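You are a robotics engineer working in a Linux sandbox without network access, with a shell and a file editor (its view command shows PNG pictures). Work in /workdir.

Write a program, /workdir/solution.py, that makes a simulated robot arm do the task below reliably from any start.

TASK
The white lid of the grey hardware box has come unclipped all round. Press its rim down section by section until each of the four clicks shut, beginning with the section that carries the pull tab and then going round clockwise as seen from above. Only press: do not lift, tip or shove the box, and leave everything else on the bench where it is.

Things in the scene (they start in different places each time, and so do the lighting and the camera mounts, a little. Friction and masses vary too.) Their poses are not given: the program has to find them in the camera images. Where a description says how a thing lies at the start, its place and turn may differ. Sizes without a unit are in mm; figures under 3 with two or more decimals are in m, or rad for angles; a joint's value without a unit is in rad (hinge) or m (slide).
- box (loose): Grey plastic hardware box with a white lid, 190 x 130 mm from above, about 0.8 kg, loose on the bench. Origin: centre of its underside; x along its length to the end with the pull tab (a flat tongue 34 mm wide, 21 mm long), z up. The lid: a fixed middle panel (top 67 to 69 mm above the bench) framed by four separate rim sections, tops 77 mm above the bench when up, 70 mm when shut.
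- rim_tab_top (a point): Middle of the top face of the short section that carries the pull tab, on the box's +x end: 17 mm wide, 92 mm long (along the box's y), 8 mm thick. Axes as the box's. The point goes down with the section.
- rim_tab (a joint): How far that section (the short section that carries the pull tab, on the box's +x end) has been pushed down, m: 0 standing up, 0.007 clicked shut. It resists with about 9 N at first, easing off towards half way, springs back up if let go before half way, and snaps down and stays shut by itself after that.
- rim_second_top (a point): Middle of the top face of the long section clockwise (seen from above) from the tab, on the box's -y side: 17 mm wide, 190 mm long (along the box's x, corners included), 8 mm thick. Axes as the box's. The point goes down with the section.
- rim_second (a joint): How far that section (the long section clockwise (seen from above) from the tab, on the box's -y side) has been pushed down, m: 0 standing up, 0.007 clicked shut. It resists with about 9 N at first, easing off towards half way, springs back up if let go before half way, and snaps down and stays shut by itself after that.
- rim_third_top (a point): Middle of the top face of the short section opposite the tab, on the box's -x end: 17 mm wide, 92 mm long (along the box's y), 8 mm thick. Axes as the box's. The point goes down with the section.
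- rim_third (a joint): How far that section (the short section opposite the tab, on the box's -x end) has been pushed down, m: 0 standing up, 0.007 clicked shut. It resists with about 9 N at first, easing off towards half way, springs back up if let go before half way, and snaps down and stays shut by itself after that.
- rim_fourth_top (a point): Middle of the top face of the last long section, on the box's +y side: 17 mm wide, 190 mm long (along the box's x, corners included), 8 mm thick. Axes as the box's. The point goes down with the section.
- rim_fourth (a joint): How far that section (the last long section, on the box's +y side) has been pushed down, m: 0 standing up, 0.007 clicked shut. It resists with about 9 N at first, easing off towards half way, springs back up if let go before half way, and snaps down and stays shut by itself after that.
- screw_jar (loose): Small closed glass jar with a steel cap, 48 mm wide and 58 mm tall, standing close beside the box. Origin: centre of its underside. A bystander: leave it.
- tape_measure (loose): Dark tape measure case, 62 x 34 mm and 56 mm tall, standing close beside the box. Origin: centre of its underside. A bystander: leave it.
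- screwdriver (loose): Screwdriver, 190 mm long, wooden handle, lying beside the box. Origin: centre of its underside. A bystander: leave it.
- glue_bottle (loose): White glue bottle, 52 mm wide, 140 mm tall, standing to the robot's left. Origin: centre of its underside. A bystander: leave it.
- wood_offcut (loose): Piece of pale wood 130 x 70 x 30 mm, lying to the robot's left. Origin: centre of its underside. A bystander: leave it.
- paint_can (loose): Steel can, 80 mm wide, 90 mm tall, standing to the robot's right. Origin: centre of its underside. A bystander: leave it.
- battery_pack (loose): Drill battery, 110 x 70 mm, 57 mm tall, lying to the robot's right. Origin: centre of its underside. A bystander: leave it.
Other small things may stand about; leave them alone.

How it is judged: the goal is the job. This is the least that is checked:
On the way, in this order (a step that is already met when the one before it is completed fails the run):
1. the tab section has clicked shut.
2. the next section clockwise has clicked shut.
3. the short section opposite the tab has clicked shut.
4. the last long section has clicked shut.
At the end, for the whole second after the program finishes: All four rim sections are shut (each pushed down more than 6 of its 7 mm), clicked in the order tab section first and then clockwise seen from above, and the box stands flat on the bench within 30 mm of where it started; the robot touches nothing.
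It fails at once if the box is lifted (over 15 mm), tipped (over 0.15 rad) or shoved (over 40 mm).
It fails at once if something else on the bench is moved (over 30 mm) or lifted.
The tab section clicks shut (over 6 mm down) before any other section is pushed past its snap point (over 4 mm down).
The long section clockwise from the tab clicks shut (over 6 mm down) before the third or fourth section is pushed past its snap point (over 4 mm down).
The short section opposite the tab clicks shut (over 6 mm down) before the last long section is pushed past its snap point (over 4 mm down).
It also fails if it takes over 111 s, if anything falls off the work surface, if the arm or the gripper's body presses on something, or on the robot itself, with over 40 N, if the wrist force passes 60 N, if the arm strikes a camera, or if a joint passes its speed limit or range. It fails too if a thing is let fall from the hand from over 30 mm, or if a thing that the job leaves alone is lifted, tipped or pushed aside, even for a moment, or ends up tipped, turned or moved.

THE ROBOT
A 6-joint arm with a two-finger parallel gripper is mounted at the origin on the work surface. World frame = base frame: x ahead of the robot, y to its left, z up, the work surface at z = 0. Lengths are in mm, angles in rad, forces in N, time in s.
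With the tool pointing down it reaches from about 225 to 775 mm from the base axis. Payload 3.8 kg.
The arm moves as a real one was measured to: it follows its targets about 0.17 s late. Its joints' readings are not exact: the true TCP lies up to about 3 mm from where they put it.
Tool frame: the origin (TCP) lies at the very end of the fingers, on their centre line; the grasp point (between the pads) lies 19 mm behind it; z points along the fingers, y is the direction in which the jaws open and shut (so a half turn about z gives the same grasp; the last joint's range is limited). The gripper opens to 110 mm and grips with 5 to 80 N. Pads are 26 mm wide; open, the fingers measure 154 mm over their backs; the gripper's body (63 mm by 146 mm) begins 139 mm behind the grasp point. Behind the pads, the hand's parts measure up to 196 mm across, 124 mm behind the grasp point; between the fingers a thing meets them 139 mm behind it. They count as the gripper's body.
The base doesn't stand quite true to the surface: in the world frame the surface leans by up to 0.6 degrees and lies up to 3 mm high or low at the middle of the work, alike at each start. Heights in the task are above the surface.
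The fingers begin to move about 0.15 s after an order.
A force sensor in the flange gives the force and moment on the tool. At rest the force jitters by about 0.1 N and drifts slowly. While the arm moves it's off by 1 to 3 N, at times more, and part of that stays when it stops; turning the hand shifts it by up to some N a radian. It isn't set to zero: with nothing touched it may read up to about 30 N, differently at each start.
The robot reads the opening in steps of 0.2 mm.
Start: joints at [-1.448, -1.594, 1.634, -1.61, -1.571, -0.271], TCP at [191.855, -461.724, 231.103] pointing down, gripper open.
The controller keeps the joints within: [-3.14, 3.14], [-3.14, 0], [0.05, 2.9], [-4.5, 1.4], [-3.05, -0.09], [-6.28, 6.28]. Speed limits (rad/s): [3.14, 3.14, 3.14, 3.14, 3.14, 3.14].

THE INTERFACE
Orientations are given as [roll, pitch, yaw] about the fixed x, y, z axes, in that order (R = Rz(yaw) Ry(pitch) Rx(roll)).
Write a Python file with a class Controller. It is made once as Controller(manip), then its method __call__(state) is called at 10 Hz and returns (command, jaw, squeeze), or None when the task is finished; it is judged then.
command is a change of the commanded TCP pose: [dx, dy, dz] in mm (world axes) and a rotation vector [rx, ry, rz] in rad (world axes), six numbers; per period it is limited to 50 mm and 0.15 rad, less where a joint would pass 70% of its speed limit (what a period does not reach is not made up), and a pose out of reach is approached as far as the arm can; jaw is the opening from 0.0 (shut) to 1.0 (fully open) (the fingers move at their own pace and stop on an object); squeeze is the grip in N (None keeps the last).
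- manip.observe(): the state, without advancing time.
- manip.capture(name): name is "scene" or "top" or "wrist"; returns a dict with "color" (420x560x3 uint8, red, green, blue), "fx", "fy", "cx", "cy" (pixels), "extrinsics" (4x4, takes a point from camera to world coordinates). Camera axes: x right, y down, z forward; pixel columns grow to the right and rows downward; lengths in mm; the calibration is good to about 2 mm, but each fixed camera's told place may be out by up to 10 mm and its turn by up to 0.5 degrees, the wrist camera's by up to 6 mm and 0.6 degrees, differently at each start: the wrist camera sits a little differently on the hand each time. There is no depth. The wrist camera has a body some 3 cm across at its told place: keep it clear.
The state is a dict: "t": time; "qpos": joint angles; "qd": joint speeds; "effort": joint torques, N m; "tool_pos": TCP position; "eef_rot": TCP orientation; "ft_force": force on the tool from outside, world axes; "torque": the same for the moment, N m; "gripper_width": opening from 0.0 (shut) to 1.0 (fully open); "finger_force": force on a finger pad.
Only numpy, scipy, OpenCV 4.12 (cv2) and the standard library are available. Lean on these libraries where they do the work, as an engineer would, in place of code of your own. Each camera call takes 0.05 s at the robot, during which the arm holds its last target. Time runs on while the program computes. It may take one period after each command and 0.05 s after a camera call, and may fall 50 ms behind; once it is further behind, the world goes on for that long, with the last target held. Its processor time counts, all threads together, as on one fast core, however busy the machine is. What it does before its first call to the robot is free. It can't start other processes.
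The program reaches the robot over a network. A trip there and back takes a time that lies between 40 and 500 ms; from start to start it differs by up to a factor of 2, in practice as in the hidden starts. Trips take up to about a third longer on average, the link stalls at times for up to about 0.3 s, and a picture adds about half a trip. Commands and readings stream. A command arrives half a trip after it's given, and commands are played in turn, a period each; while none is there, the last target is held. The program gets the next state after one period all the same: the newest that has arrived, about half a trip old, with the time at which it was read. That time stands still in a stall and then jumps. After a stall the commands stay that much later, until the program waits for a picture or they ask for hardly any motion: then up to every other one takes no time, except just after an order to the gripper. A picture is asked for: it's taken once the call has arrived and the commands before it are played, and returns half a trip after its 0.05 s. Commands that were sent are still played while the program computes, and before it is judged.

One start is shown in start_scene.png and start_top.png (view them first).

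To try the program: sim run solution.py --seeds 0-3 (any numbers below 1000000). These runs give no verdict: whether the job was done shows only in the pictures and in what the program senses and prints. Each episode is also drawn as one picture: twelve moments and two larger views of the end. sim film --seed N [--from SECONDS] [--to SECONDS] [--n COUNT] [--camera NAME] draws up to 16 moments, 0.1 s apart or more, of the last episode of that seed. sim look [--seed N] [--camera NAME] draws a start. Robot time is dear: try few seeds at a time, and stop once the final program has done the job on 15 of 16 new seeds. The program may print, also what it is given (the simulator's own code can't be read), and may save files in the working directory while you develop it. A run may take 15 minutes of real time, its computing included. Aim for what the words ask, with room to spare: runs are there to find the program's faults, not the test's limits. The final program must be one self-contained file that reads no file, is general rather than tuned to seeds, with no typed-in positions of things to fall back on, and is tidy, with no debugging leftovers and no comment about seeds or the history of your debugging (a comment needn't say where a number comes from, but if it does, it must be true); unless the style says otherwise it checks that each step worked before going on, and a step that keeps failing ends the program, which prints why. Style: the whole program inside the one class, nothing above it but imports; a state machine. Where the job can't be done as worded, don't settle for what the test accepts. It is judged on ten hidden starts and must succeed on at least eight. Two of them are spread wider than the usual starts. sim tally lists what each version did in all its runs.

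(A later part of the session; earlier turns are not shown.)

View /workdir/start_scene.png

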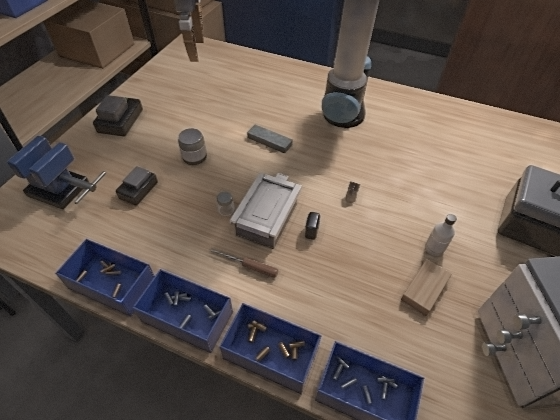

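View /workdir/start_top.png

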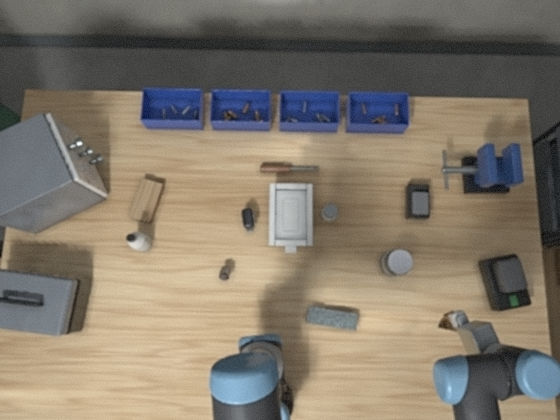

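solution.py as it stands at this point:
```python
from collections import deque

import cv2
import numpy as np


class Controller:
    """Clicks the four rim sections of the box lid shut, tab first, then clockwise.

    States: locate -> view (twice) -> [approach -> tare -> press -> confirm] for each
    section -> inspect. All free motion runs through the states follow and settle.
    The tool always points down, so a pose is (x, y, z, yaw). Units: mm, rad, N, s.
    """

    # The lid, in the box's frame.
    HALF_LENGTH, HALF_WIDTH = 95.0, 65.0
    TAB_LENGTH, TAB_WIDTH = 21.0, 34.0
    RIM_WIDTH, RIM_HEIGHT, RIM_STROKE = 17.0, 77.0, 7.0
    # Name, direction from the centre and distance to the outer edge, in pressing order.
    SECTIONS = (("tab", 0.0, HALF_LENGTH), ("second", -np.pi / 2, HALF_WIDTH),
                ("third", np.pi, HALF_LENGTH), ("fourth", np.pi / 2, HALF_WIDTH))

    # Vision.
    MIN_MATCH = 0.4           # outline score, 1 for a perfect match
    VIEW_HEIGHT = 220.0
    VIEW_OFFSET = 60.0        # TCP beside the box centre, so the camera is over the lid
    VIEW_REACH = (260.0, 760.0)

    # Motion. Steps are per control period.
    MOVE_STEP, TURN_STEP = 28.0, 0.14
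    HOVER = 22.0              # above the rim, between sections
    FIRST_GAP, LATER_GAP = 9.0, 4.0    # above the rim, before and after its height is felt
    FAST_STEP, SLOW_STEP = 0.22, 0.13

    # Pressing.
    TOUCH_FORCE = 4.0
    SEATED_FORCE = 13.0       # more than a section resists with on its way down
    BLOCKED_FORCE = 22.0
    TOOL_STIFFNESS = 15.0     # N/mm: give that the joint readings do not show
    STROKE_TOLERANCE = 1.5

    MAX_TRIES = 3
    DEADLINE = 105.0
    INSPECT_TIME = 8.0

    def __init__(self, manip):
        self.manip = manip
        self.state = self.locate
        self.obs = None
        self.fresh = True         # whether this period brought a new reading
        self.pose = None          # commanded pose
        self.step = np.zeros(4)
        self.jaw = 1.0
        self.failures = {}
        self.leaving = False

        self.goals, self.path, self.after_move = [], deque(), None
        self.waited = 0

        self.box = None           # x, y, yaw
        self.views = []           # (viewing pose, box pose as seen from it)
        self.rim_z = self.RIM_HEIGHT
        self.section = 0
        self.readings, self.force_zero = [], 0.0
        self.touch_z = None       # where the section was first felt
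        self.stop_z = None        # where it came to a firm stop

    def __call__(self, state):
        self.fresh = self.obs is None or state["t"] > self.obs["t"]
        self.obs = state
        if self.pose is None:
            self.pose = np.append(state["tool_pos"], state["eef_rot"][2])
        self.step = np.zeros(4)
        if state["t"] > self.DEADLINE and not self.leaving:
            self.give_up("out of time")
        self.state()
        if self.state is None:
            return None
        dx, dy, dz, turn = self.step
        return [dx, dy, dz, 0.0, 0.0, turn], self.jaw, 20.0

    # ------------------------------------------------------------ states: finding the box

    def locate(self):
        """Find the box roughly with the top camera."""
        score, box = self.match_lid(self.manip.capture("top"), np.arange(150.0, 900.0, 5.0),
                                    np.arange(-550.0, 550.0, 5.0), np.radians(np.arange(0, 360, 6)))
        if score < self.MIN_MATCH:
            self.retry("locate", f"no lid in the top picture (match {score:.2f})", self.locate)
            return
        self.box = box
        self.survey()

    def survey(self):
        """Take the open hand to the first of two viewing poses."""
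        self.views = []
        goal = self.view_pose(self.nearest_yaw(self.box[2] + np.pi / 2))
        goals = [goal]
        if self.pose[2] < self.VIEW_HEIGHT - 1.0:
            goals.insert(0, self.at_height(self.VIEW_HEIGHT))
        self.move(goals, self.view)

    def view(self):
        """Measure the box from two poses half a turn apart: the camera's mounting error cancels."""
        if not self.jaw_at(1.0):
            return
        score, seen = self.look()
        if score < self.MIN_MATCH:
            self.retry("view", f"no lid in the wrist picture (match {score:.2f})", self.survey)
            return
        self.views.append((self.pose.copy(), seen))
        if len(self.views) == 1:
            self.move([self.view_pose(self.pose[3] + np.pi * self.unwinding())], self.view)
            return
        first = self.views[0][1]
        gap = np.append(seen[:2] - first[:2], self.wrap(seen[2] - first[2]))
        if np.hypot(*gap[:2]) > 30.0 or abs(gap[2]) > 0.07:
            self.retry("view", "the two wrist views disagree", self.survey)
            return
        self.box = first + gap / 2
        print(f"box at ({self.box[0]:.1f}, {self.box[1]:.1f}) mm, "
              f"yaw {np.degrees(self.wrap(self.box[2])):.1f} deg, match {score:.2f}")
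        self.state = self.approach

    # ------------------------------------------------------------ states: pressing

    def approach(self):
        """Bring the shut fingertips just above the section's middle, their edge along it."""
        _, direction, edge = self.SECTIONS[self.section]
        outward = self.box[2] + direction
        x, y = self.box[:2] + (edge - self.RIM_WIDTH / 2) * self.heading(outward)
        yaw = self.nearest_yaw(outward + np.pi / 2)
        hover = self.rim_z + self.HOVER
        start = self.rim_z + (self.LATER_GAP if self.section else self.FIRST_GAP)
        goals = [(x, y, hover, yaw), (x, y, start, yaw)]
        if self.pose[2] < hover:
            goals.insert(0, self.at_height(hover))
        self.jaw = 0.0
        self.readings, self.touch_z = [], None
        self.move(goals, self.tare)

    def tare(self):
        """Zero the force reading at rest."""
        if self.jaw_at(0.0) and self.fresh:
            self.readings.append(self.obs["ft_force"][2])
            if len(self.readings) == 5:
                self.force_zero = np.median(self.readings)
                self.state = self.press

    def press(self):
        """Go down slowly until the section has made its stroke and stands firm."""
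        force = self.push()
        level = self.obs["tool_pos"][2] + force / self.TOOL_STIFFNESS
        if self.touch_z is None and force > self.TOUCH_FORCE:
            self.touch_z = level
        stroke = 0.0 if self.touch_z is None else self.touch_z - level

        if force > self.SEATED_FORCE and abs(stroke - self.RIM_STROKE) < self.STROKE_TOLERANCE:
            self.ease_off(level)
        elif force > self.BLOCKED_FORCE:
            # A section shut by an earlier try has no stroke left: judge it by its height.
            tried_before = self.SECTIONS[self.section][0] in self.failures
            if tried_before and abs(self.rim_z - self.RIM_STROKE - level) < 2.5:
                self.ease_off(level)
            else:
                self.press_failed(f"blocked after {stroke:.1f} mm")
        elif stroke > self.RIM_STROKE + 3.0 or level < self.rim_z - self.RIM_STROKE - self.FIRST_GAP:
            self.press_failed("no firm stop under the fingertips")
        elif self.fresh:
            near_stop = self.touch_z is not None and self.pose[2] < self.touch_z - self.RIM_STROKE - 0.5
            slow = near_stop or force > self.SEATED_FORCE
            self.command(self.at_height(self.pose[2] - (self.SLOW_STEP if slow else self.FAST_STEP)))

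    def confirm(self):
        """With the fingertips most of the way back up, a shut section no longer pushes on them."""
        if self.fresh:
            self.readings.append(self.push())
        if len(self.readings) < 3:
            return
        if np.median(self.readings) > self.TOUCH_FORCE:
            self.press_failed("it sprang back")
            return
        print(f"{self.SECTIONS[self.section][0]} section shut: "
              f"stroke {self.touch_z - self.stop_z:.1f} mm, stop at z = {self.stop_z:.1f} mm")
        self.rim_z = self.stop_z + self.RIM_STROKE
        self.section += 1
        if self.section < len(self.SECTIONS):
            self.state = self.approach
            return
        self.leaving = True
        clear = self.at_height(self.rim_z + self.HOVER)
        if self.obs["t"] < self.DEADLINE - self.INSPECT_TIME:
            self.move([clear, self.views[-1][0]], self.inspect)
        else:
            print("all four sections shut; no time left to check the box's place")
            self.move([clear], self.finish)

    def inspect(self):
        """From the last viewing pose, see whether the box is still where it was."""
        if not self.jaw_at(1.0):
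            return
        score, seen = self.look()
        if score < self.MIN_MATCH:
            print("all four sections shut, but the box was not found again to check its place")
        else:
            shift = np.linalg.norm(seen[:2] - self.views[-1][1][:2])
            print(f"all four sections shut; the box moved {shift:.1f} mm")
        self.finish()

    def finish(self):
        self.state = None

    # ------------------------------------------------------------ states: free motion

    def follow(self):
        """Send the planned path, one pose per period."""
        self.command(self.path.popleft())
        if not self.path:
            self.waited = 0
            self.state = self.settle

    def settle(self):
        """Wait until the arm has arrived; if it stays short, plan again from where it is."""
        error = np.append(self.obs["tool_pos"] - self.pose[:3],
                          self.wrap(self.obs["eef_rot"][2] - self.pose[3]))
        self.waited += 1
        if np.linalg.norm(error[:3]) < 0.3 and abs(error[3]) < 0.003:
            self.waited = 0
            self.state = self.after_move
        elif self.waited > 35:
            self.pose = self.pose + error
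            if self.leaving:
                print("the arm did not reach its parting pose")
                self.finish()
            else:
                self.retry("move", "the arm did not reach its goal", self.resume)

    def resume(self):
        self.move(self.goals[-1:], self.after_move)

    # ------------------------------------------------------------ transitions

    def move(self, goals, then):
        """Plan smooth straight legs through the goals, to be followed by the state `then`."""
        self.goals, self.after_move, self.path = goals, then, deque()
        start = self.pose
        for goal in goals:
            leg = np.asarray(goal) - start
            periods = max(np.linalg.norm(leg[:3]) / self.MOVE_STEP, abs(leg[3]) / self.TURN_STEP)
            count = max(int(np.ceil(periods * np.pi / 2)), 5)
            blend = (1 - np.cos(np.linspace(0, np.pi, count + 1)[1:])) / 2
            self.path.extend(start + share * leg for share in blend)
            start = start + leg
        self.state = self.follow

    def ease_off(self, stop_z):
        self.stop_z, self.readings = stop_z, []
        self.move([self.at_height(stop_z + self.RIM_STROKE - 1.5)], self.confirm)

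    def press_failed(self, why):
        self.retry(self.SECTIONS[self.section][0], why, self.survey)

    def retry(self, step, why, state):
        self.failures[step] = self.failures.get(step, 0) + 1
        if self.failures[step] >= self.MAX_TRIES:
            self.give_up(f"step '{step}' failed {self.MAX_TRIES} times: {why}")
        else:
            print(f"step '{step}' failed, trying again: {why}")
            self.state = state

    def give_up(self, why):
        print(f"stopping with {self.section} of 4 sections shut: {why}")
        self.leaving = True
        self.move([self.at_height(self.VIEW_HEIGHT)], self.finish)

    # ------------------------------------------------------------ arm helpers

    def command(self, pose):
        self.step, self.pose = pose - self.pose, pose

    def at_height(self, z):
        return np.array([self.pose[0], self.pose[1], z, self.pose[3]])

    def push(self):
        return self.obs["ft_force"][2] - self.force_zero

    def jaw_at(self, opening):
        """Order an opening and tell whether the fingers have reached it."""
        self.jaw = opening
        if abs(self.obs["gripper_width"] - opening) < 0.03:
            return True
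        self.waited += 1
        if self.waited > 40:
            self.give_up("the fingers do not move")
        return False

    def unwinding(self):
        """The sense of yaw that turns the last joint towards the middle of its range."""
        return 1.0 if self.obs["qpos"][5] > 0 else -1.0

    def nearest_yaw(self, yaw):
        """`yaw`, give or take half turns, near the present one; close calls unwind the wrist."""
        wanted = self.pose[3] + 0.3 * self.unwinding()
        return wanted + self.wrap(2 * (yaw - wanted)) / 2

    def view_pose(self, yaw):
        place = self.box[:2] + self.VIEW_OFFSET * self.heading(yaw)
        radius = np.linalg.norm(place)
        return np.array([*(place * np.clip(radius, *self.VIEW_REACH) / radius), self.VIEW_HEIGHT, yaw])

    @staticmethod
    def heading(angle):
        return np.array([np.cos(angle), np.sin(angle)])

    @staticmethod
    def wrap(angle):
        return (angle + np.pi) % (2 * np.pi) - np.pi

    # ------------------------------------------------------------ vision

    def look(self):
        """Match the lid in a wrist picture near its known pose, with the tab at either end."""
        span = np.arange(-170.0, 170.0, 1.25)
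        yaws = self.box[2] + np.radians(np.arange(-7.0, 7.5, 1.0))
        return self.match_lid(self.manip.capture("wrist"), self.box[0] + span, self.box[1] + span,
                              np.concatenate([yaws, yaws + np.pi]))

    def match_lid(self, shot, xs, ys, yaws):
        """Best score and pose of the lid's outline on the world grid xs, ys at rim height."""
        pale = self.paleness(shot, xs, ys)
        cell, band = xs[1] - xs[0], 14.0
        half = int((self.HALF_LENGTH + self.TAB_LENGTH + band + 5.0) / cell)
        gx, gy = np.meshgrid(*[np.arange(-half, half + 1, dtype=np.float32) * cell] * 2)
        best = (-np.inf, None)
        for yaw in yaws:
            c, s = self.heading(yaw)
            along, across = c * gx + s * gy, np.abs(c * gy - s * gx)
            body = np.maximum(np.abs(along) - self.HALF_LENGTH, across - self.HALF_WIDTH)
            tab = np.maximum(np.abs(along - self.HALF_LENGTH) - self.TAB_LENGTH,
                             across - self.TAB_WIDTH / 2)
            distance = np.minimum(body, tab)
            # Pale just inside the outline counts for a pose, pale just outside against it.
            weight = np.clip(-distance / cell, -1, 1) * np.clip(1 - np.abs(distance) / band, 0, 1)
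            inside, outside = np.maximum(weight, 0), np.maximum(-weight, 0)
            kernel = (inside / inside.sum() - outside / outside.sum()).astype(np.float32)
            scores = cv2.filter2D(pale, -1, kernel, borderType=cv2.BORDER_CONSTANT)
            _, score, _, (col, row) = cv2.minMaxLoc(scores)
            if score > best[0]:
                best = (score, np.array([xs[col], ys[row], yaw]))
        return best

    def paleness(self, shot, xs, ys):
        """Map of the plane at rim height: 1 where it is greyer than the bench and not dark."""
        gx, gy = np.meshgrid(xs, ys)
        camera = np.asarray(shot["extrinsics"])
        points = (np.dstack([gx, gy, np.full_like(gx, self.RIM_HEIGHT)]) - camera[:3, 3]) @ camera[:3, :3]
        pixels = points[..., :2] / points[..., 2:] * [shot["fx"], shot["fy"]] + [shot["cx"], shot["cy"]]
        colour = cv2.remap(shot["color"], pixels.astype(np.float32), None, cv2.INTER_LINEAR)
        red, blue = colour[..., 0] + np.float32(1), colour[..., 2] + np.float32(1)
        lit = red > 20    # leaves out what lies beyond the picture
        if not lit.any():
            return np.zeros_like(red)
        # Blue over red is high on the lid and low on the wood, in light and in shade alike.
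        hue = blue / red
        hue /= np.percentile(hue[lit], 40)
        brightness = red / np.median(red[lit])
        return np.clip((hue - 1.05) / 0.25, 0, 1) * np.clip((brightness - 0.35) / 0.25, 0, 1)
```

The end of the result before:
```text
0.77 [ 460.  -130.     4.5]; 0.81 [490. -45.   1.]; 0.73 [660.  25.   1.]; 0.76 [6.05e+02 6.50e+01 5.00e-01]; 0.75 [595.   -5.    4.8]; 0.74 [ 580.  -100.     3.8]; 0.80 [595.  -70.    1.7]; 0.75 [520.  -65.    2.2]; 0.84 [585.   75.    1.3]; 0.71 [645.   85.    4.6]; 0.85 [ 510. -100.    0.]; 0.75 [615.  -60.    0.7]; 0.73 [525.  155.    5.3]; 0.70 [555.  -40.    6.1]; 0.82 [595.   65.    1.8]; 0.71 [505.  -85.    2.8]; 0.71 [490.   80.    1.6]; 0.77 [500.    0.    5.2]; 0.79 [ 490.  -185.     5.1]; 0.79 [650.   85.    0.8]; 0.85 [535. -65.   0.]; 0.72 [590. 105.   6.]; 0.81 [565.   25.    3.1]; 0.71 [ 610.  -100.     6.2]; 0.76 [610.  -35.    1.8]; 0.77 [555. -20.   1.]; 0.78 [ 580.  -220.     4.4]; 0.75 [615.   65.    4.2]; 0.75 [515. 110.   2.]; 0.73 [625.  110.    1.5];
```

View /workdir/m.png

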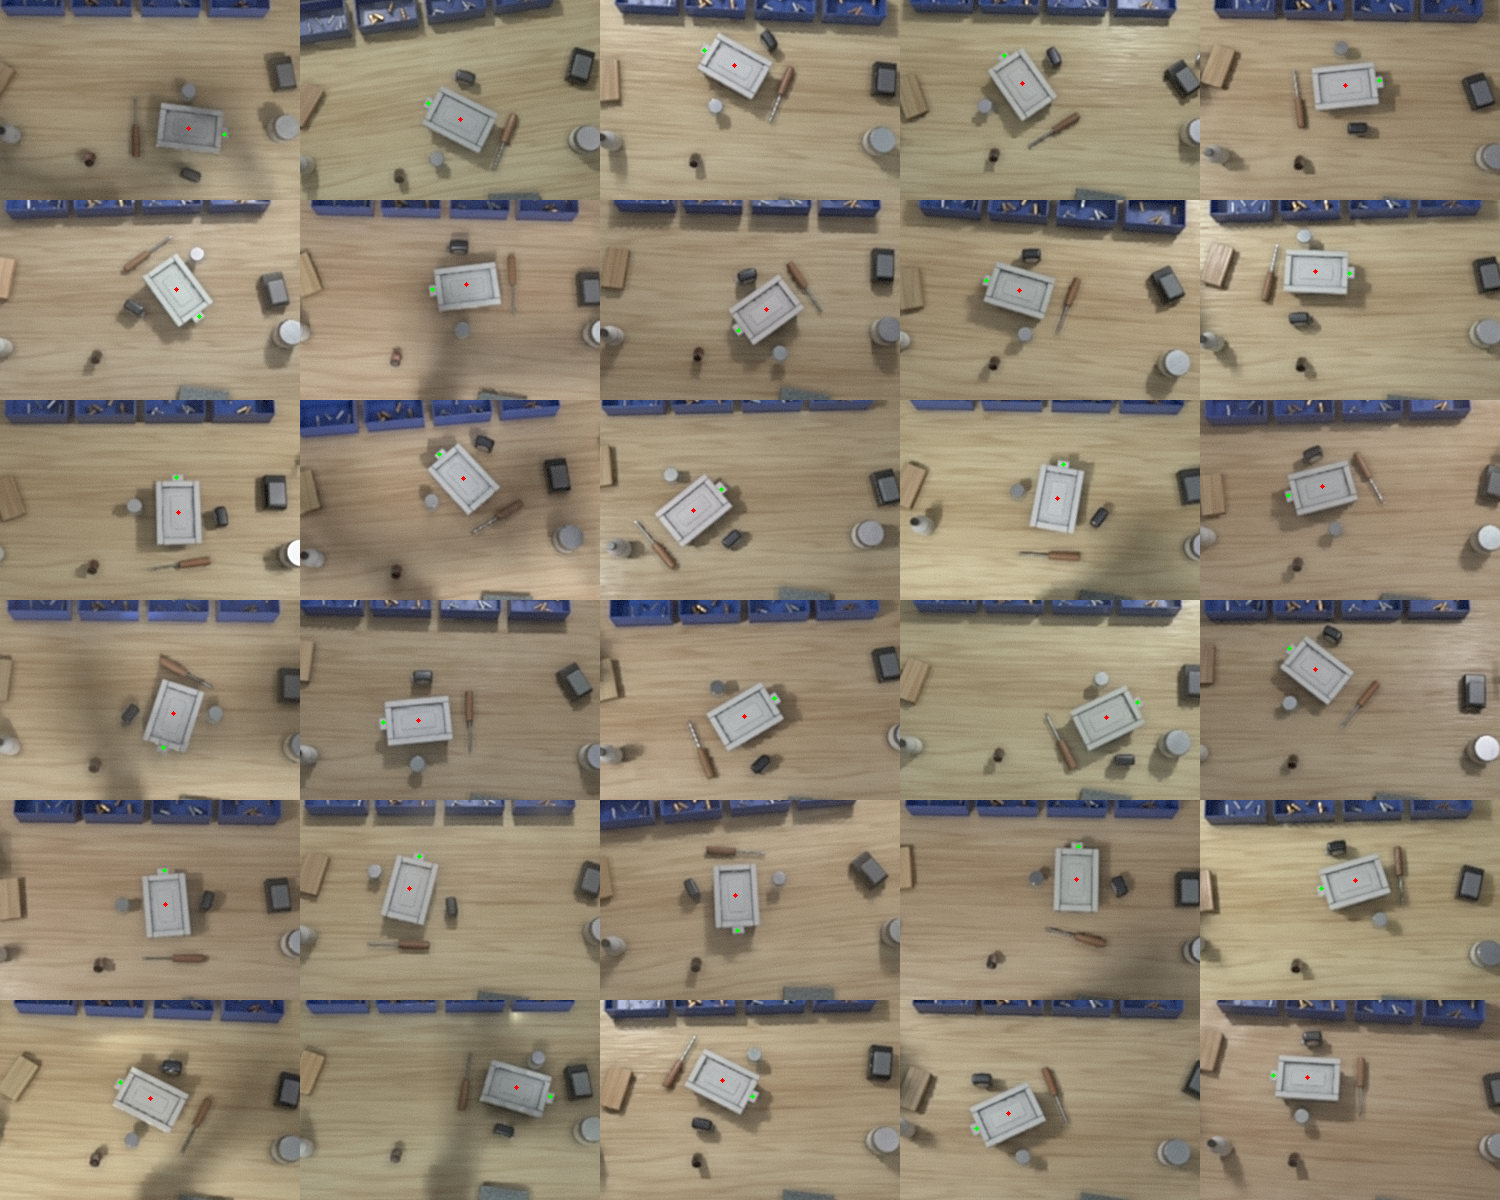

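```bash
cd /workdir; sim run solution.py --seeds 100-107
```

```text
seed 100: ran (70.83 s, 1.48 s of it while the program computed)
  peaks (forces smoothed over 0.04 s; joint_speed as a share of its limit): {'wrist_N': 20.28, 'joint_speed': 0.48}
  printed:
    box at (611.9, -68.1) mm, yaw -150.0 deg, match 0.95
    tab section shut: stroke 7.1 mm, stop at z = 67.7 mm
    second section shut: stroke 7.1 mm, stop at z = 67.6 mm
    third section shut: stroke 7.1 mm, stop at z = 67.0 mm
    fourth section shut: stroke 6.4 mm, stop at z = 67.1 mm
    all four sections shut; the box moved 0.9 mm
seed 101: ran (74.89 s, 1.62 s of it while the program computed)
  peaks (forces smoothed over 0.04 s; joint_speed as a share of its limit): {'wrist_N': 22.38, 'joint_speed': 0.47}
  printed:
    box at (623.8, 78.1) mm, yaw 30.0 deg, match 0.94
    tab section shut: stroke 7.1 mm, stop at z = 67.0 mm
    second section shut: stroke 7.1 mm, stop at z = 67.2 mm
    third section shut: stroke 6.8 mm, stop at z = 67.8 mm
    fourth section shut: stroke 6.4 mm, stop at z = 67.6 mm
    all four sections shut; the box moved 1.4 mm
seed 102: ran (75.22 s, 1.5 s of it while the program computed)
  peaks (forces smoothed over 0.04 s; joint_speed as a share of its limit): {'wrist_N': 25.34, 'joint_speed': 0.48}
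  printed:
    box at (511.2, 111.2) mm, yaw 104.0 deg, match 0.85
    tab section shut: stroke 7.0 mm, stop at z = 68.3 mm
    second section shut: stroke 7.1 mm, stop at z = 67.8 mm
    third section shut: stroke 7.1 mm, stop at z = 67.9 mm
    fourth section shut: stroke 7.0 mm, stop at z = 68.4 mm
    all four sections shut; the box moved 2.8 mm
seed 103: ran (75.15 s, 1.66 s of it while the program computed)
  peaks (forces smoothed over 0.04 s; joint_speed as a share of its limit): {'wrist_N': 24.19, 'joint_speed': 0.46}
  printed:
    box at (524.4, 41.2) mm, yaw 16.0 deg, match 0.92
    tab section shut: stroke 7.1 mm, stop at z = 67.5 mm
    second section shut: stroke 7.0 mm, stop at z = 67.8 mm
    third section shut: stroke 7.0 mm, stop at z = 68.4 mm
    fourth section shut: stroke 6.1 mm, stop at z = 68.1 mm
    all four sections shut; the box moved 0.6 mm
seed 104: ran (72.75 s, 1.61 s of it while the program computed)
  peaks (forces smoothed over 0.04 s; joint_speed as a share of its limit): {'wrist_N': 20.45, 'joint_speed': 0.48}
  printed:
    box at (601.2, 153.8) mm, yaw 17.0 deg, match 0.95
    tab section shut: stroke 7.1 mm, stop at z = 67.2 mm
    second section shut: stroke 7.0 mm, stop at z = 67.5 mm
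    third section shut: stroke 5.8 mm, stop at z = 68.2 mm
    fourth section shut: stroke 7.0 mm, stop at z = 67.8 mm
    all four sections shut; the box moved 0.0 mm
seed 105: ran (73.55 s, 1.54 s of it while the program computed)
  peaks (forces smoothed over 0.04 s; joint_speed as a share of its limit): {'wrist_N': 22.53, 'joint_speed': 0.47}
  printed:
    box at (529.4, 169.4) mm, yaw -158.0 deg, match 0.92
    tab section shut: stroke 7.0 mm, stop at z = 68.5 mm
    second section shut: stroke 7.1 mm, stop at z = 68.3 mm
    third section shut: stroke 7.1 mm, stop at z = 67.6 mm
    fourth section shut: stroke 6.6 mm, stop at z = 67.9 mm
    all four sections shut; the box moved 0.9 mm
seed 106: ran (72.38 s, 1.48 s of it while the program computed)
  peaks (forces smoothed over 0.04 s; joint_speed as a share of its limit): {'wrist_N': 21.02, 'joint_speed': 0.47}
  printed:
    box at (561.2, -160.0) mm, yaw 116.0 deg, match 0.93
    tab section shut: stroke 7.0 mm, stop at z = 67.8 mm
    second section shut: stroke 6.4 mm, stop at z = 67.2 mm
    third section shut: stroke 7.1 mm, stop at z = 67.2 mm
    fourth section shut: stroke 7.0 mm, stop at z = 67.7 mm
    all four sections shut; the box moved 0.0 mm
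seed 107: ran (70.38 s, 1.17 s of it while the program computed)
  peaks (forces smoothed over 0.04 s; joint_speed as a share of its limit): {'wrist_N': 22.07, 'joint_speed': 0.48}
  printed:
    box at (530.0, -126.9) mm, yaw -138.5 deg, match 0.90
    tab section shut: stroke 7.1 mm, stop at z = 68.0 mm
    second section shut: stroke 7.1 mm, stop at z = 68.0 mm
    third section shut: stroke 7.1 mm, stop at z = 67.5 mm
    fourth section shut: stroke 7.1 mm, stop at z = 67.4 mm
    all four sections shut; the box moved 1.4 mm
seed 100 drawn, picture: /workdir/pics/film_19_100.png
seed 101 drawn, picture: /workdir/pics/film_19_101.png
seed 102 drawn, picture: /workdir/pics/film_19_102.png
seed 103 drawn, picture: /workdir/pics/film_19_103.png
seed 104 drawn, picture: /workdir/pics/film_19_104.png
seed 105 drawn, picture: /workdir/pics/film_19_105.png
seed 106 drawn, picture: /workdir/pics/film_19_106.png
seed 107 drawn, picture: /workdir/pics/film_19_107.png
8 run
```

```bash
cd /workdir; python3 - <<'E'
s=open('solution.py').read()
def rep(a,b):
    global s
    assert s.count(a)==1,a
    s=s.replace(a,b)
rep("STROKE_TOLERANCE = 1.5","STROKE_TOLERANCE = 2.5    # the least stroke accepted is still past the snap point")
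rep("if tried_before and abs(self.rim_z - self.RIM_STROKE - level) < 2.5:","if tried_before and level < self.rim_z - self.RIM_STROKE / 2:")
rep("stroke > self.RIM_STROKE + 3.0 or level < self.rim_z - self.RIM_STROKE - self.FIRST_GAP:",
    "(stroke > self.RIM_STROKE + self.STROKE_TOLERANCE\n              or level < self.rim_z - self.RIM_STROKE - self.FIRST_GAP):")
rep("stroke {self.touch_z","felt stroke {self.touch_z")
open('solution.py','w').write(s)
E
cat solution.py - > dev.py <<'E'

Base=Controller
class Controller(Base):
    def press(s):
        if s.section==0 and 'tab' not in s.failures and s.touch_z is not None and s.obs['tool_pos'][2]<s.touch_z-4 and not hasattr(s,'hit'):
            s.hit=1; s.touch_z=None
        super().press()
E
sim run dev.py --seeds 22
```

```text
seed 22: ran (95.57 s, 2.06 s of it while the program computed)
  peaks (forces smoothed over 0.04 s; joint_speed as a share of its limit): {'wrist_N': 29.38, 'joint_speed': 0.47}
  printed:
    box at (660.6, 37.5) mm, yaw 64.0 deg, match 0.87
    step 'tab' failed, trying again: blocked after -0.0 mm
    box at (660.6, 37.5) mm, yaw 64.0 deg, match 0.86
    tab section shut: felt stroke -0.0 mm, stop at z = 67.1 mm
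    second section shut: felt stroke 7.0 mm, stop at z = 66.9 mm
    third section shut: felt stroke 7.0 mm, stop at z = 67.3 mm
    fourth section shut: felt stroke 6.5 mm, stop at z = 67.5 mm
    all four sections shut; the box moved 1.8 mm
seed 22 drawn, picture: /workdir/pics/film_20_22.png
1 run
```

```bash
cd /workdir; sim run solution.py --seeds 200-207 | tee f1.txt | grep -v drawn
```

```text
seed 200: ran (72.53 s, 1.7 s of it while the program computed)
  peaks (forces smoothed over 0.04 s; joint_speed as a share of its limit): {'wrist_N': 20.58, 'joint_speed': 0.47}
  printed:
    box at (595.0, 127.5) mm, yaw -145.5 deg, match 0.90
    tab section shut: felt stroke 7.0 mm, stop at z = 68.0 mm
    second section shut: felt stroke 6.8 mm, stop at z = 68.0 mm
    third section shut: felt stroke 7.2 mm, stop at z = 67.3 mm
    fourth section shut: felt stroke 7.1 mm, stop at z = 67.4 mm
    all four sections shut; the box moved 1.2 mm
seed 201: ran (71.83 s, 1.78 s of it while the program computed)
  peaks (forces smoothed over 0.04 s; joint_speed as a share of its limit): {'wrist_N': 20.99, 'joint_speed': 0.47}
  printed:
    box at (578.8, -130.6) mm, yaw -27.0 deg, match 0.90
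    tab section shut: felt stroke 7.1 mm, stop at z = 66.8 mm
    second section shut: felt stroke 7.1 mm, stop at z = 67.5 mm
    third section shut: felt stroke 7.1 mm, stop at z = 67.9 mm
    fourth section shut: felt stroke 7.0 mm, stop at z = 67.3 mm
    all four sections shut; the box moved 1.4 mm
seed 202: ran (72.83 s, 1.77 s of it while the program computed)
  peaks (forces smoothed over 0.04 s; joint_speed as a share of its limit): {'wrist_N': 21.64, 'joint_speed': 0.47}
  printed:
    box at (614.4, -44.4) mm, yaw -35.0 deg, match 0.79
    tab section shut: felt stroke 7.1 mm, stop at z = 66.9 mm
    second section shut: felt stroke 7.1 mm, stop at z = 67.4 mm
    third section shut: felt stroke 6.5 mm, stop at z = 67.8 mm
    fourth section shut: felt stroke 6.7 mm, stop at z = 67.2 mm
    all four sections shut; the box moved 2.0 mm
seed 203: ran (72.28 s, 1.84 s of it while the program computed)
  peaks (forces smoothed over 0.04 s; joint_speed as a share of its limit): {'wrist_N': 23.08, 'joint_speed': 0.49}
  printed:
    box at (465.0, -86.9) mm, yaw -128.0 deg, match 0.83
    tab section shut: felt stroke 7.0 mm, stop at z = 68.4 mm
    second section shut: felt stroke 7.1 mm, stop at z = 68.5 mm
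    third section shut: felt stroke 6.9 mm, stop at z = 67.9 mm
    fourth section shut: felt stroke 6.5 mm, stop at z = 67.8 mm
    all four sections shut; the box moved 1.4 mm
seed 204: ran (72.17 s, 1.75 s of it while the program computed)
  peaks (forces smoothed over 0.04 s; joint_speed as a share of its limit): {'wrist_N': 20.89, 'joint_speed': 0.46}
  printed:
    box at (596.9, 71.9) mm, yaw 143.0 deg, match 0.91
    tab section shut: felt stroke 7.1 mm, stop at z = 68.0 mm
    second section shut: felt stroke 7.1 mm, stop at z = 67.4 mm
    third section shut: felt stroke 7.1 mm, stop at z = 67.1 mm
    fourth section shut: felt stroke 7.1 mm, stop at z = 67.7 mm
    all four sections shut; the box moved 2.0 mm
seed 205: ran (75.17 s, 1.71 s of it while the program computed)
  peaks (forces smoothed over 0.04 s; joint_speed as a share of its limit): {'wrist_N': 23.23, 'joint_speed': 0.46}
  printed:
    box at (580.0, -102.5) mm, yaw -78.0 deg, match 0.95
    tab section shut: felt stroke 6.9 mm, stop at z = 67.2 mm
    second section shut: felt stroke 7.1 mm, stop at z = 67.7 mm
    third section shut: felt stroke 7.0 mm, stop at z = 67.7 mm
    fourth section shut: felt stroke 7.1 mm, stop at z = 67.1 mm
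    all four sections shut; the box moved 0.0 mm
seed 206: ran (71.25 s, 1.63 s of it while the program computed)
  peaks (forces smoothed over 0.04 s; joint_speed as a share of its limit): {'wrist_N': 20.69, 'joint_speed': 0.47}
  printed:
    box at (635.6, 13.8) mm, yaw 29.0 deg, match 0.86
    tab section shut: felt stroke 7.1 mm, stop at z = 66.9 mm
    second section shut: felt stroke 7.0 mm, stop at z = 67.1 mm
    third section shut: felt stroke 6.4 mm, stop at z = 67.6 mm
    fourth section shut: felt stroke 7.1 mm, stop at z = 67.5 mm
    all four sections shut; the box moved 0.6 mm
seed 207: ran (70.33 s, 1.63 s of it while the program computed)
  peaks (forces smoothed over 0.04 s; joint_speed as a share of its limit): {'wrist_N': 20.58, 'joint_speed': 0.48}
  printed:
    box at (513.1, 48.8) mm, yaw -156.0 deg, match 0.95
    tab section shut: felt stroke 7.0 mm, stop at z = 68.5 mm
    second section shut: felt stroke 7.0 mm, stop at z = 68.2 mm
    third section shut: felt stroke 7.1 mm, stop at z = 67.6 mm
    fourth section shut: felt stroke 7.1 mm, stop at z = 67.8 mm
    all four sections shut; the box moved 0.6 mm
8 run
```

```bash
cd /workdir; sim run solution.py --seeds 208-215 | tee f2.txt | grep -v drawn; python3 - <<'E'
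import cv2,numpy as np
F=[l.split()[-1] for f in('f1.txt','f2.txt') for l in open(f) if 'drawn' in l]
T=[cv2.imread(f) for f in F]
W=[cv2.resize(t[675:1000,60:560],(450,292)) for t in T]
cv2.imwrite('m.png',np.vstack([np.hstack(W[i:i+4]) for i in range(0,16,4)]))
W=[cv2.resize(np.hstack([t[50:200,30:290],t[500:650,930:1190]]),(624,180)) for t in T]
W.append(W[0]*0);W.append(W[0]*0)
cv2.imwrite('m2.png',np.vstack([np.hstack(W[i:i+3]) for i in range(0,18,3)]))
E
sim tally
```

View /workdir/m.png

View /workdir/m2.png

```text
seed 208: ran (73.66 s, 1.97 s of it while the program computed)
  peaks (forces smoothed over 0.04 s; joint_speed as a share of its limit): {'wrist_N': 24.26, 'joint_speed': 0.47}
  printed:
    box at (528.8, 138.8) mm, yaw -161.0 deg, match 0.94
    tab section shut: felt stroke 7.0 mm, stop at z = 68.5 mm
    second section shut: felt stroke 7.1 mm, stop at z = 68.2 mm
    third section shut: felt stroke 6.2 mm, stop at z = 67.6 mm
    fourth section shut: felt stroke 7.1 mm, stop at z = 67.9 mm
    all four sections shut; the box moved 1.8 mm
seed 209: ran (72.73 s, 2.04 s of it while the program computed)
  peaks (forces smoothed over 0.04 s; joint_speed as a share of its limit): {'wrist_N': 20.62, 'joint_speed': 0.46}
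  printed:
    box at (600.6, -3.8) mm, yaw 161.0 deg, match 0.96
    tab section shut: felt stroke 7.0 mm, stop at z = 68.0 mm
    second section shut: felt stroke 7.1 mm, stop at z = 67.4 mm
    third section shut: felt stroke 7.1 mm, stop at z = 66.9 mm
    fourth section shut: felt stroke 7.0 mm, stop at z = 67.4 mm
    all four sections shut; the box moved 0.6 mm
seed 210: ran (72.38 s, 2.1 s of it while the program computed)
  peaks (forces smoothed over 0.04 s; joint_speed as a share of its limit): {'wrist_N': 21.18, 'joint_speed': 0.44}
  printed:
    box at (613.1, -30.0) mm, yaw -96.0 deg, match 0.90
    tab section shut: felt stroke 7.1 mm, stop at z = 67.3 mm
    second section shut: felt stroke 7.1 mm, stop at z = 67.7 mm
    third section shut: felt stroke 6.3 mm, stop at z = 67.4 mm
    fourth section shut: felt stroke 7.1 mm, stop at z = 67.0 mm
    all four sections shut; the box moved 1.4 mm
seed 211: ran (70.41 s, 2.09 s of it while the program computed)
  peaks (forces smoothed over 0.04 s; joint_speed as a share of its limit): {'wrist_N': 21.06, 'joint_speed': 0.48}
  printed:
    box at (521.9, -143.1) mm, yaw -132.0 deg, match 0.94
    tab section shut: felt stroke 7.0 mm, stop at z = 68.0 mm
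    second section shut: felt stroke 7.1 mm, stop at z = 68.0 mm
    third section shut: felt stroke 7.1 mm, stop at z = 67.5 mm
    fourth section shut: felt stroke 7.1 mm, stop at z = 67.4 mm
    all four sections shut; the box moved 0.9 mm
seed 212: ran (71.32 s, 1.78 s of it while the program computed)
  peaks (forces smoothed over 0.04 s; joint_speed as a share of its limit): {'wrist_N': 21.69, 'joint_speed': 0.48}
  printed:
    box at (561.9, -51.9) mm, yaw -156.0 deg, match 0.93
    tab section shut: felt stroke 6.6 mm, stop at z = 68.0 mm
    second section shut: felt stroke 7.0 mm, stop at z = 67.8 mm
    third section shut: felt stroke 7.1 mm, stop at z = 67.2 mm
    fourth section shut: felt stroke 6.7 mm, stop at z = 67.3 mm
    all four sections shut; the box moved 0.9 mm
seed 213: ran (75.89 s, 2.16 s of it while the program computed)
  peaks (forces smoothed over 0.04 s; joint_speed as a share of its limit): {'wrist_N': 22.77, 'joint_speed': 0.48}
  printed:
    box at (576.9, 83.8) mm, yaw -119.0 deg, match 0.96
    tab section shut: felt stroke 7.0 mm, stop at z = 67.9 mm
    second section shut: felt stroke 7.1 mm, stop at z = 68.1 mm
    third section shut: felt stroke 7.1 mm, stop at z = 67.5 mm
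    fourth section shut: felt stroke 7.1 mm, stop at z = 67.4 mm
    all four sections shut; the box moved 0.6 mm
seed 214: ran (72.36 s, 2.13 s of it while the program computed)
  peaks (forces smoothed over 0.04 s; joint_speed as a share of its limit): {'wrist_N': 20.71, 'joint_speed': 0.47}
  printed:
    box at (635.6, 1.2) mm, yaw -55.0 deg, match 0.88
    tab section shut: felt stroke 7.1 mm, stop at z = 66.8 mm
    second section shut: felt stroke 7.0 mm, stop at z = 67.5 mm
    third section shut: felt stroke 7.1 mm, stop at z = 67.6 mm
    fourth section shut: felt stroke 7.1 mm, stop at z = 67.0 mm
    all four sections shut; the box moved 3.1 mm
seed 215: ran (73.43 s, 1.94 s of it while the program computed)
  peaks (forces smoothed over 0.04 s; joint_speed as a share of its limit): {'wrist_N': 20.96, 'joint_speed': 0.46}
  printed:
    box at (583.8, -140.0) mm, yaw -68.0 deg, match 0.91
    tab section shut: felt stroke 7.1 mm, stop at z = 67.0 mm
    second section shut: felt stroke 6.7 mm, stop at z = 67.7 mm
    third section shut: felt stroke 7.0 mm, stop at z = 67.7 mm
    fourth section shut: felt stroke 7.1 mm, stop at z = 67.1 mm
    all four sections shut; the box moved 1.8 mm
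8 run
version 1, probe0.py: 1 runs, on seeds 1; peak wrist force 0 N, highest fall 0 mm, largest shift of a thing to be left alone 0 mm
version 2, probe1.py: 1 runs, on seeds 1; peak wrist force 26 N, highest fall 0 mm, largest shift of a thing to be left alone 0 mm
version 3, dev.py: 4 runs, on seeds 2-5; peak wrist force 22 N, highest fall 0 mm, largest shift of a thing to be left alone 0 mm
version 4, dev.py: 4 runs, on seeds 4,6-8; peak wrist force 23 N, highest fall 0 mm, largest shift of a thing to be left alone 0 mm
version 5, dev.py: 1 runs, on seeds 9; peak wrist force 33 N, highest fall 0 mm, largest shift of a thing to be left alone 0 mm
version 6, solution.py: 8 runs, on seeds 100-107; peak wrist force 25 N, highest fall 0 mm, largest shift of a thing to be left alone 0 mm
version 7, dev.py: 1 runs, on seeds 22; peak wrist force 29 N, highest fall 0 mm, largest shift of a thing to be left alone 0 mm
version 8, solution.py as it stands: 16 runs, on seeds 200-215; peak wrist force 24 N, highest fall 0 mm, largest shift of a thing to be left alone 0 mm
```

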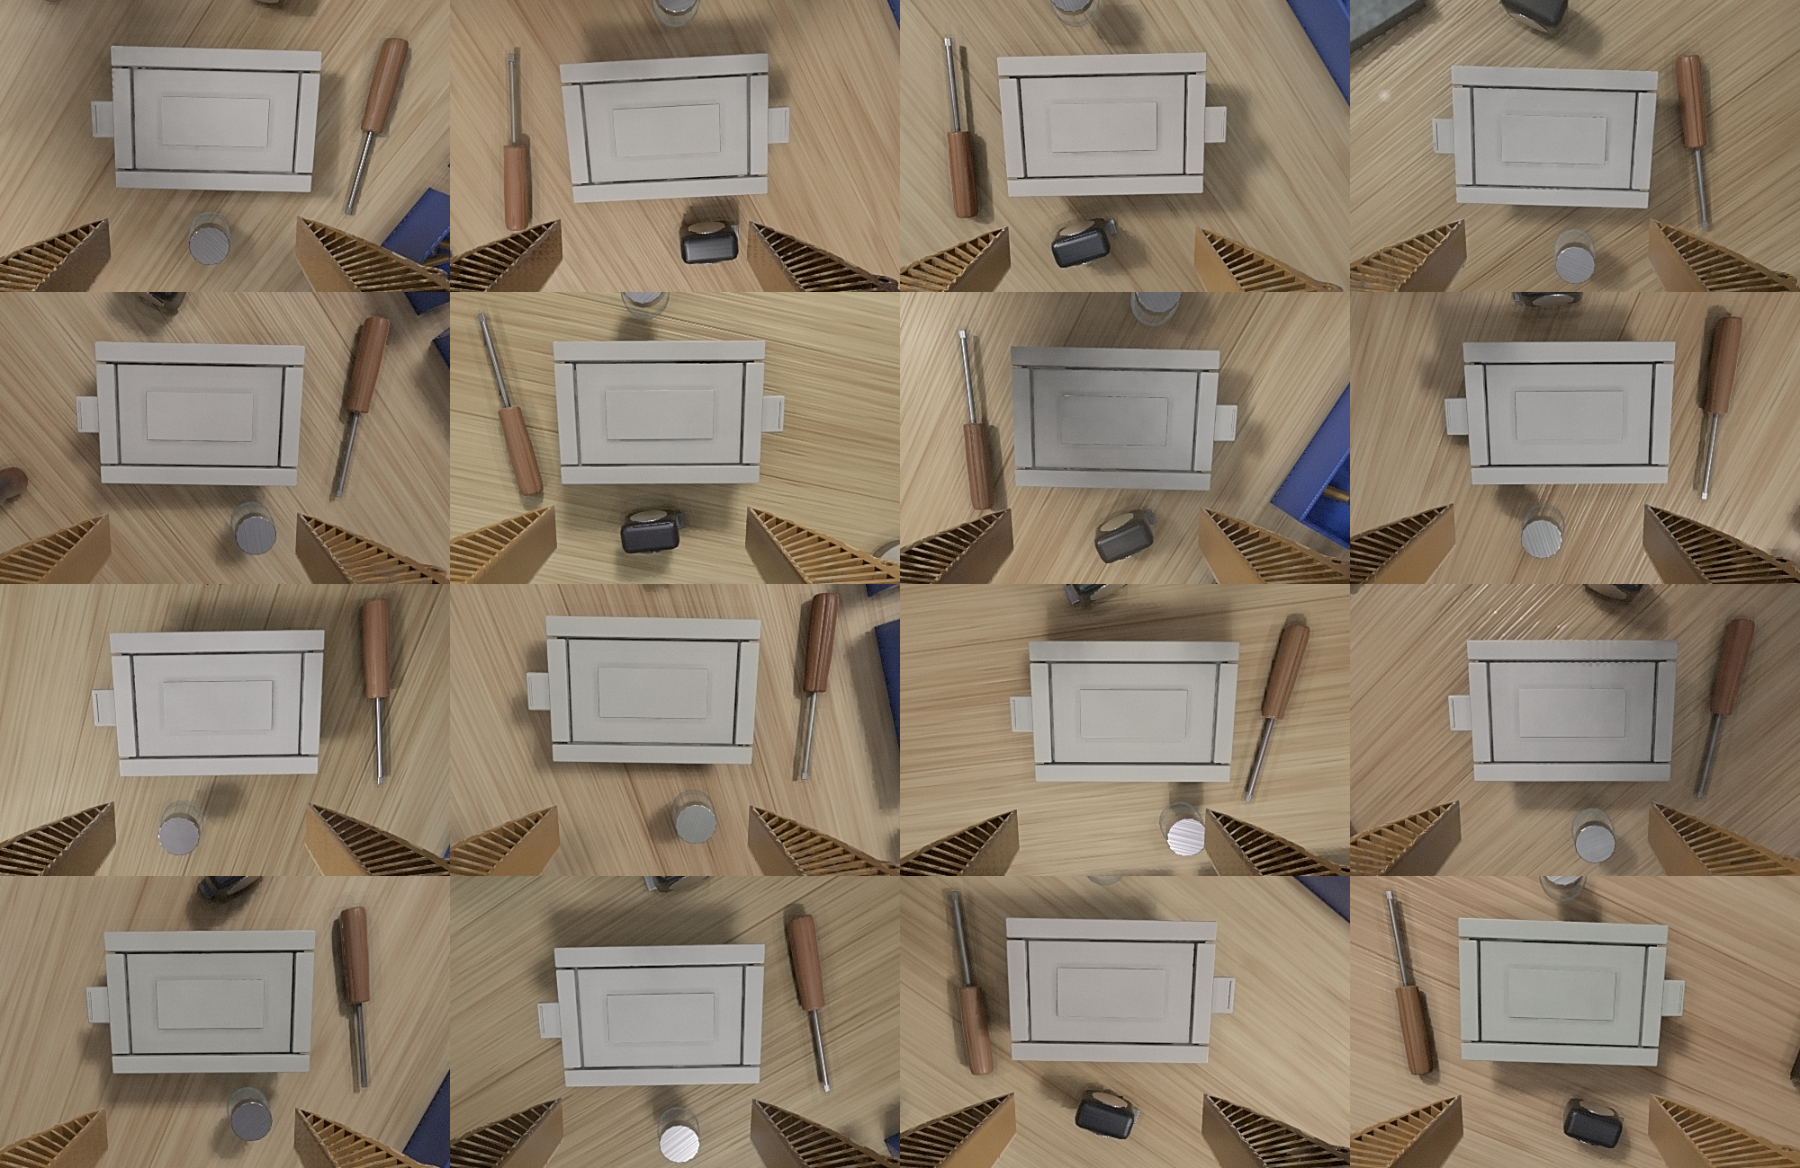

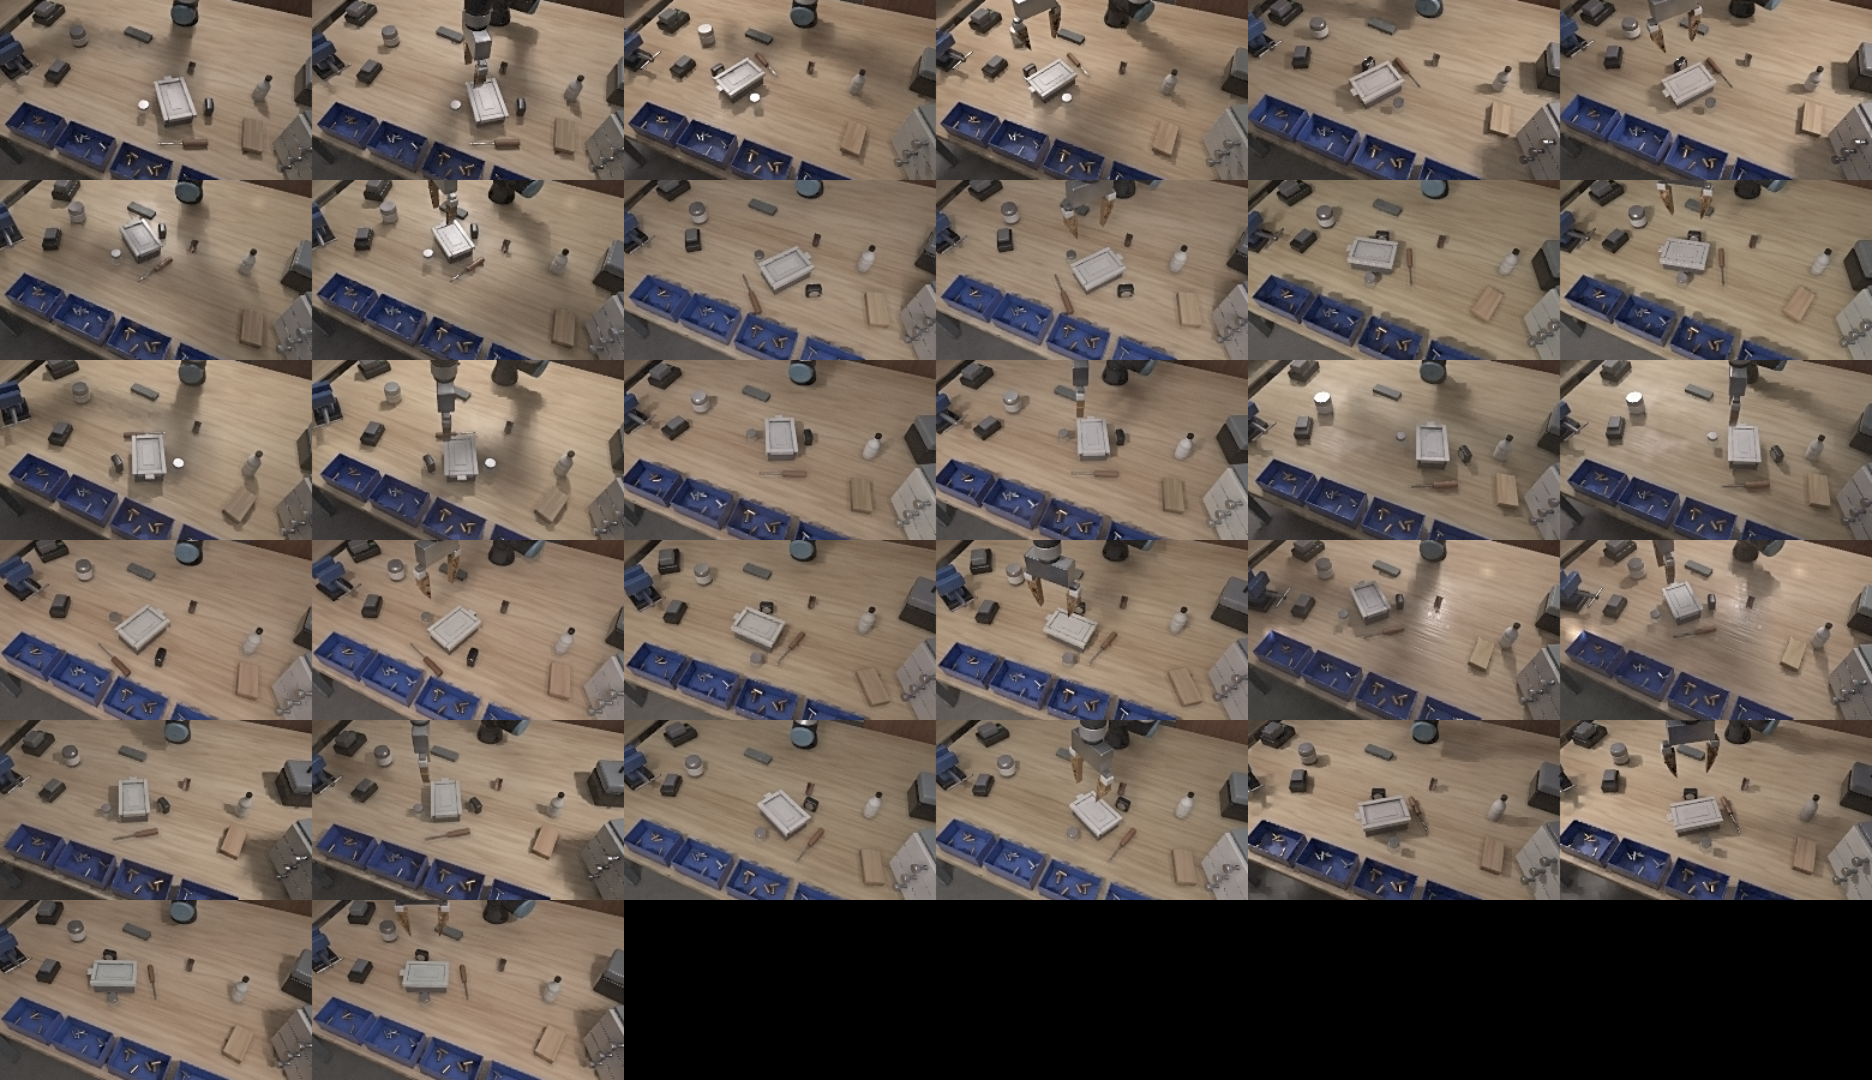

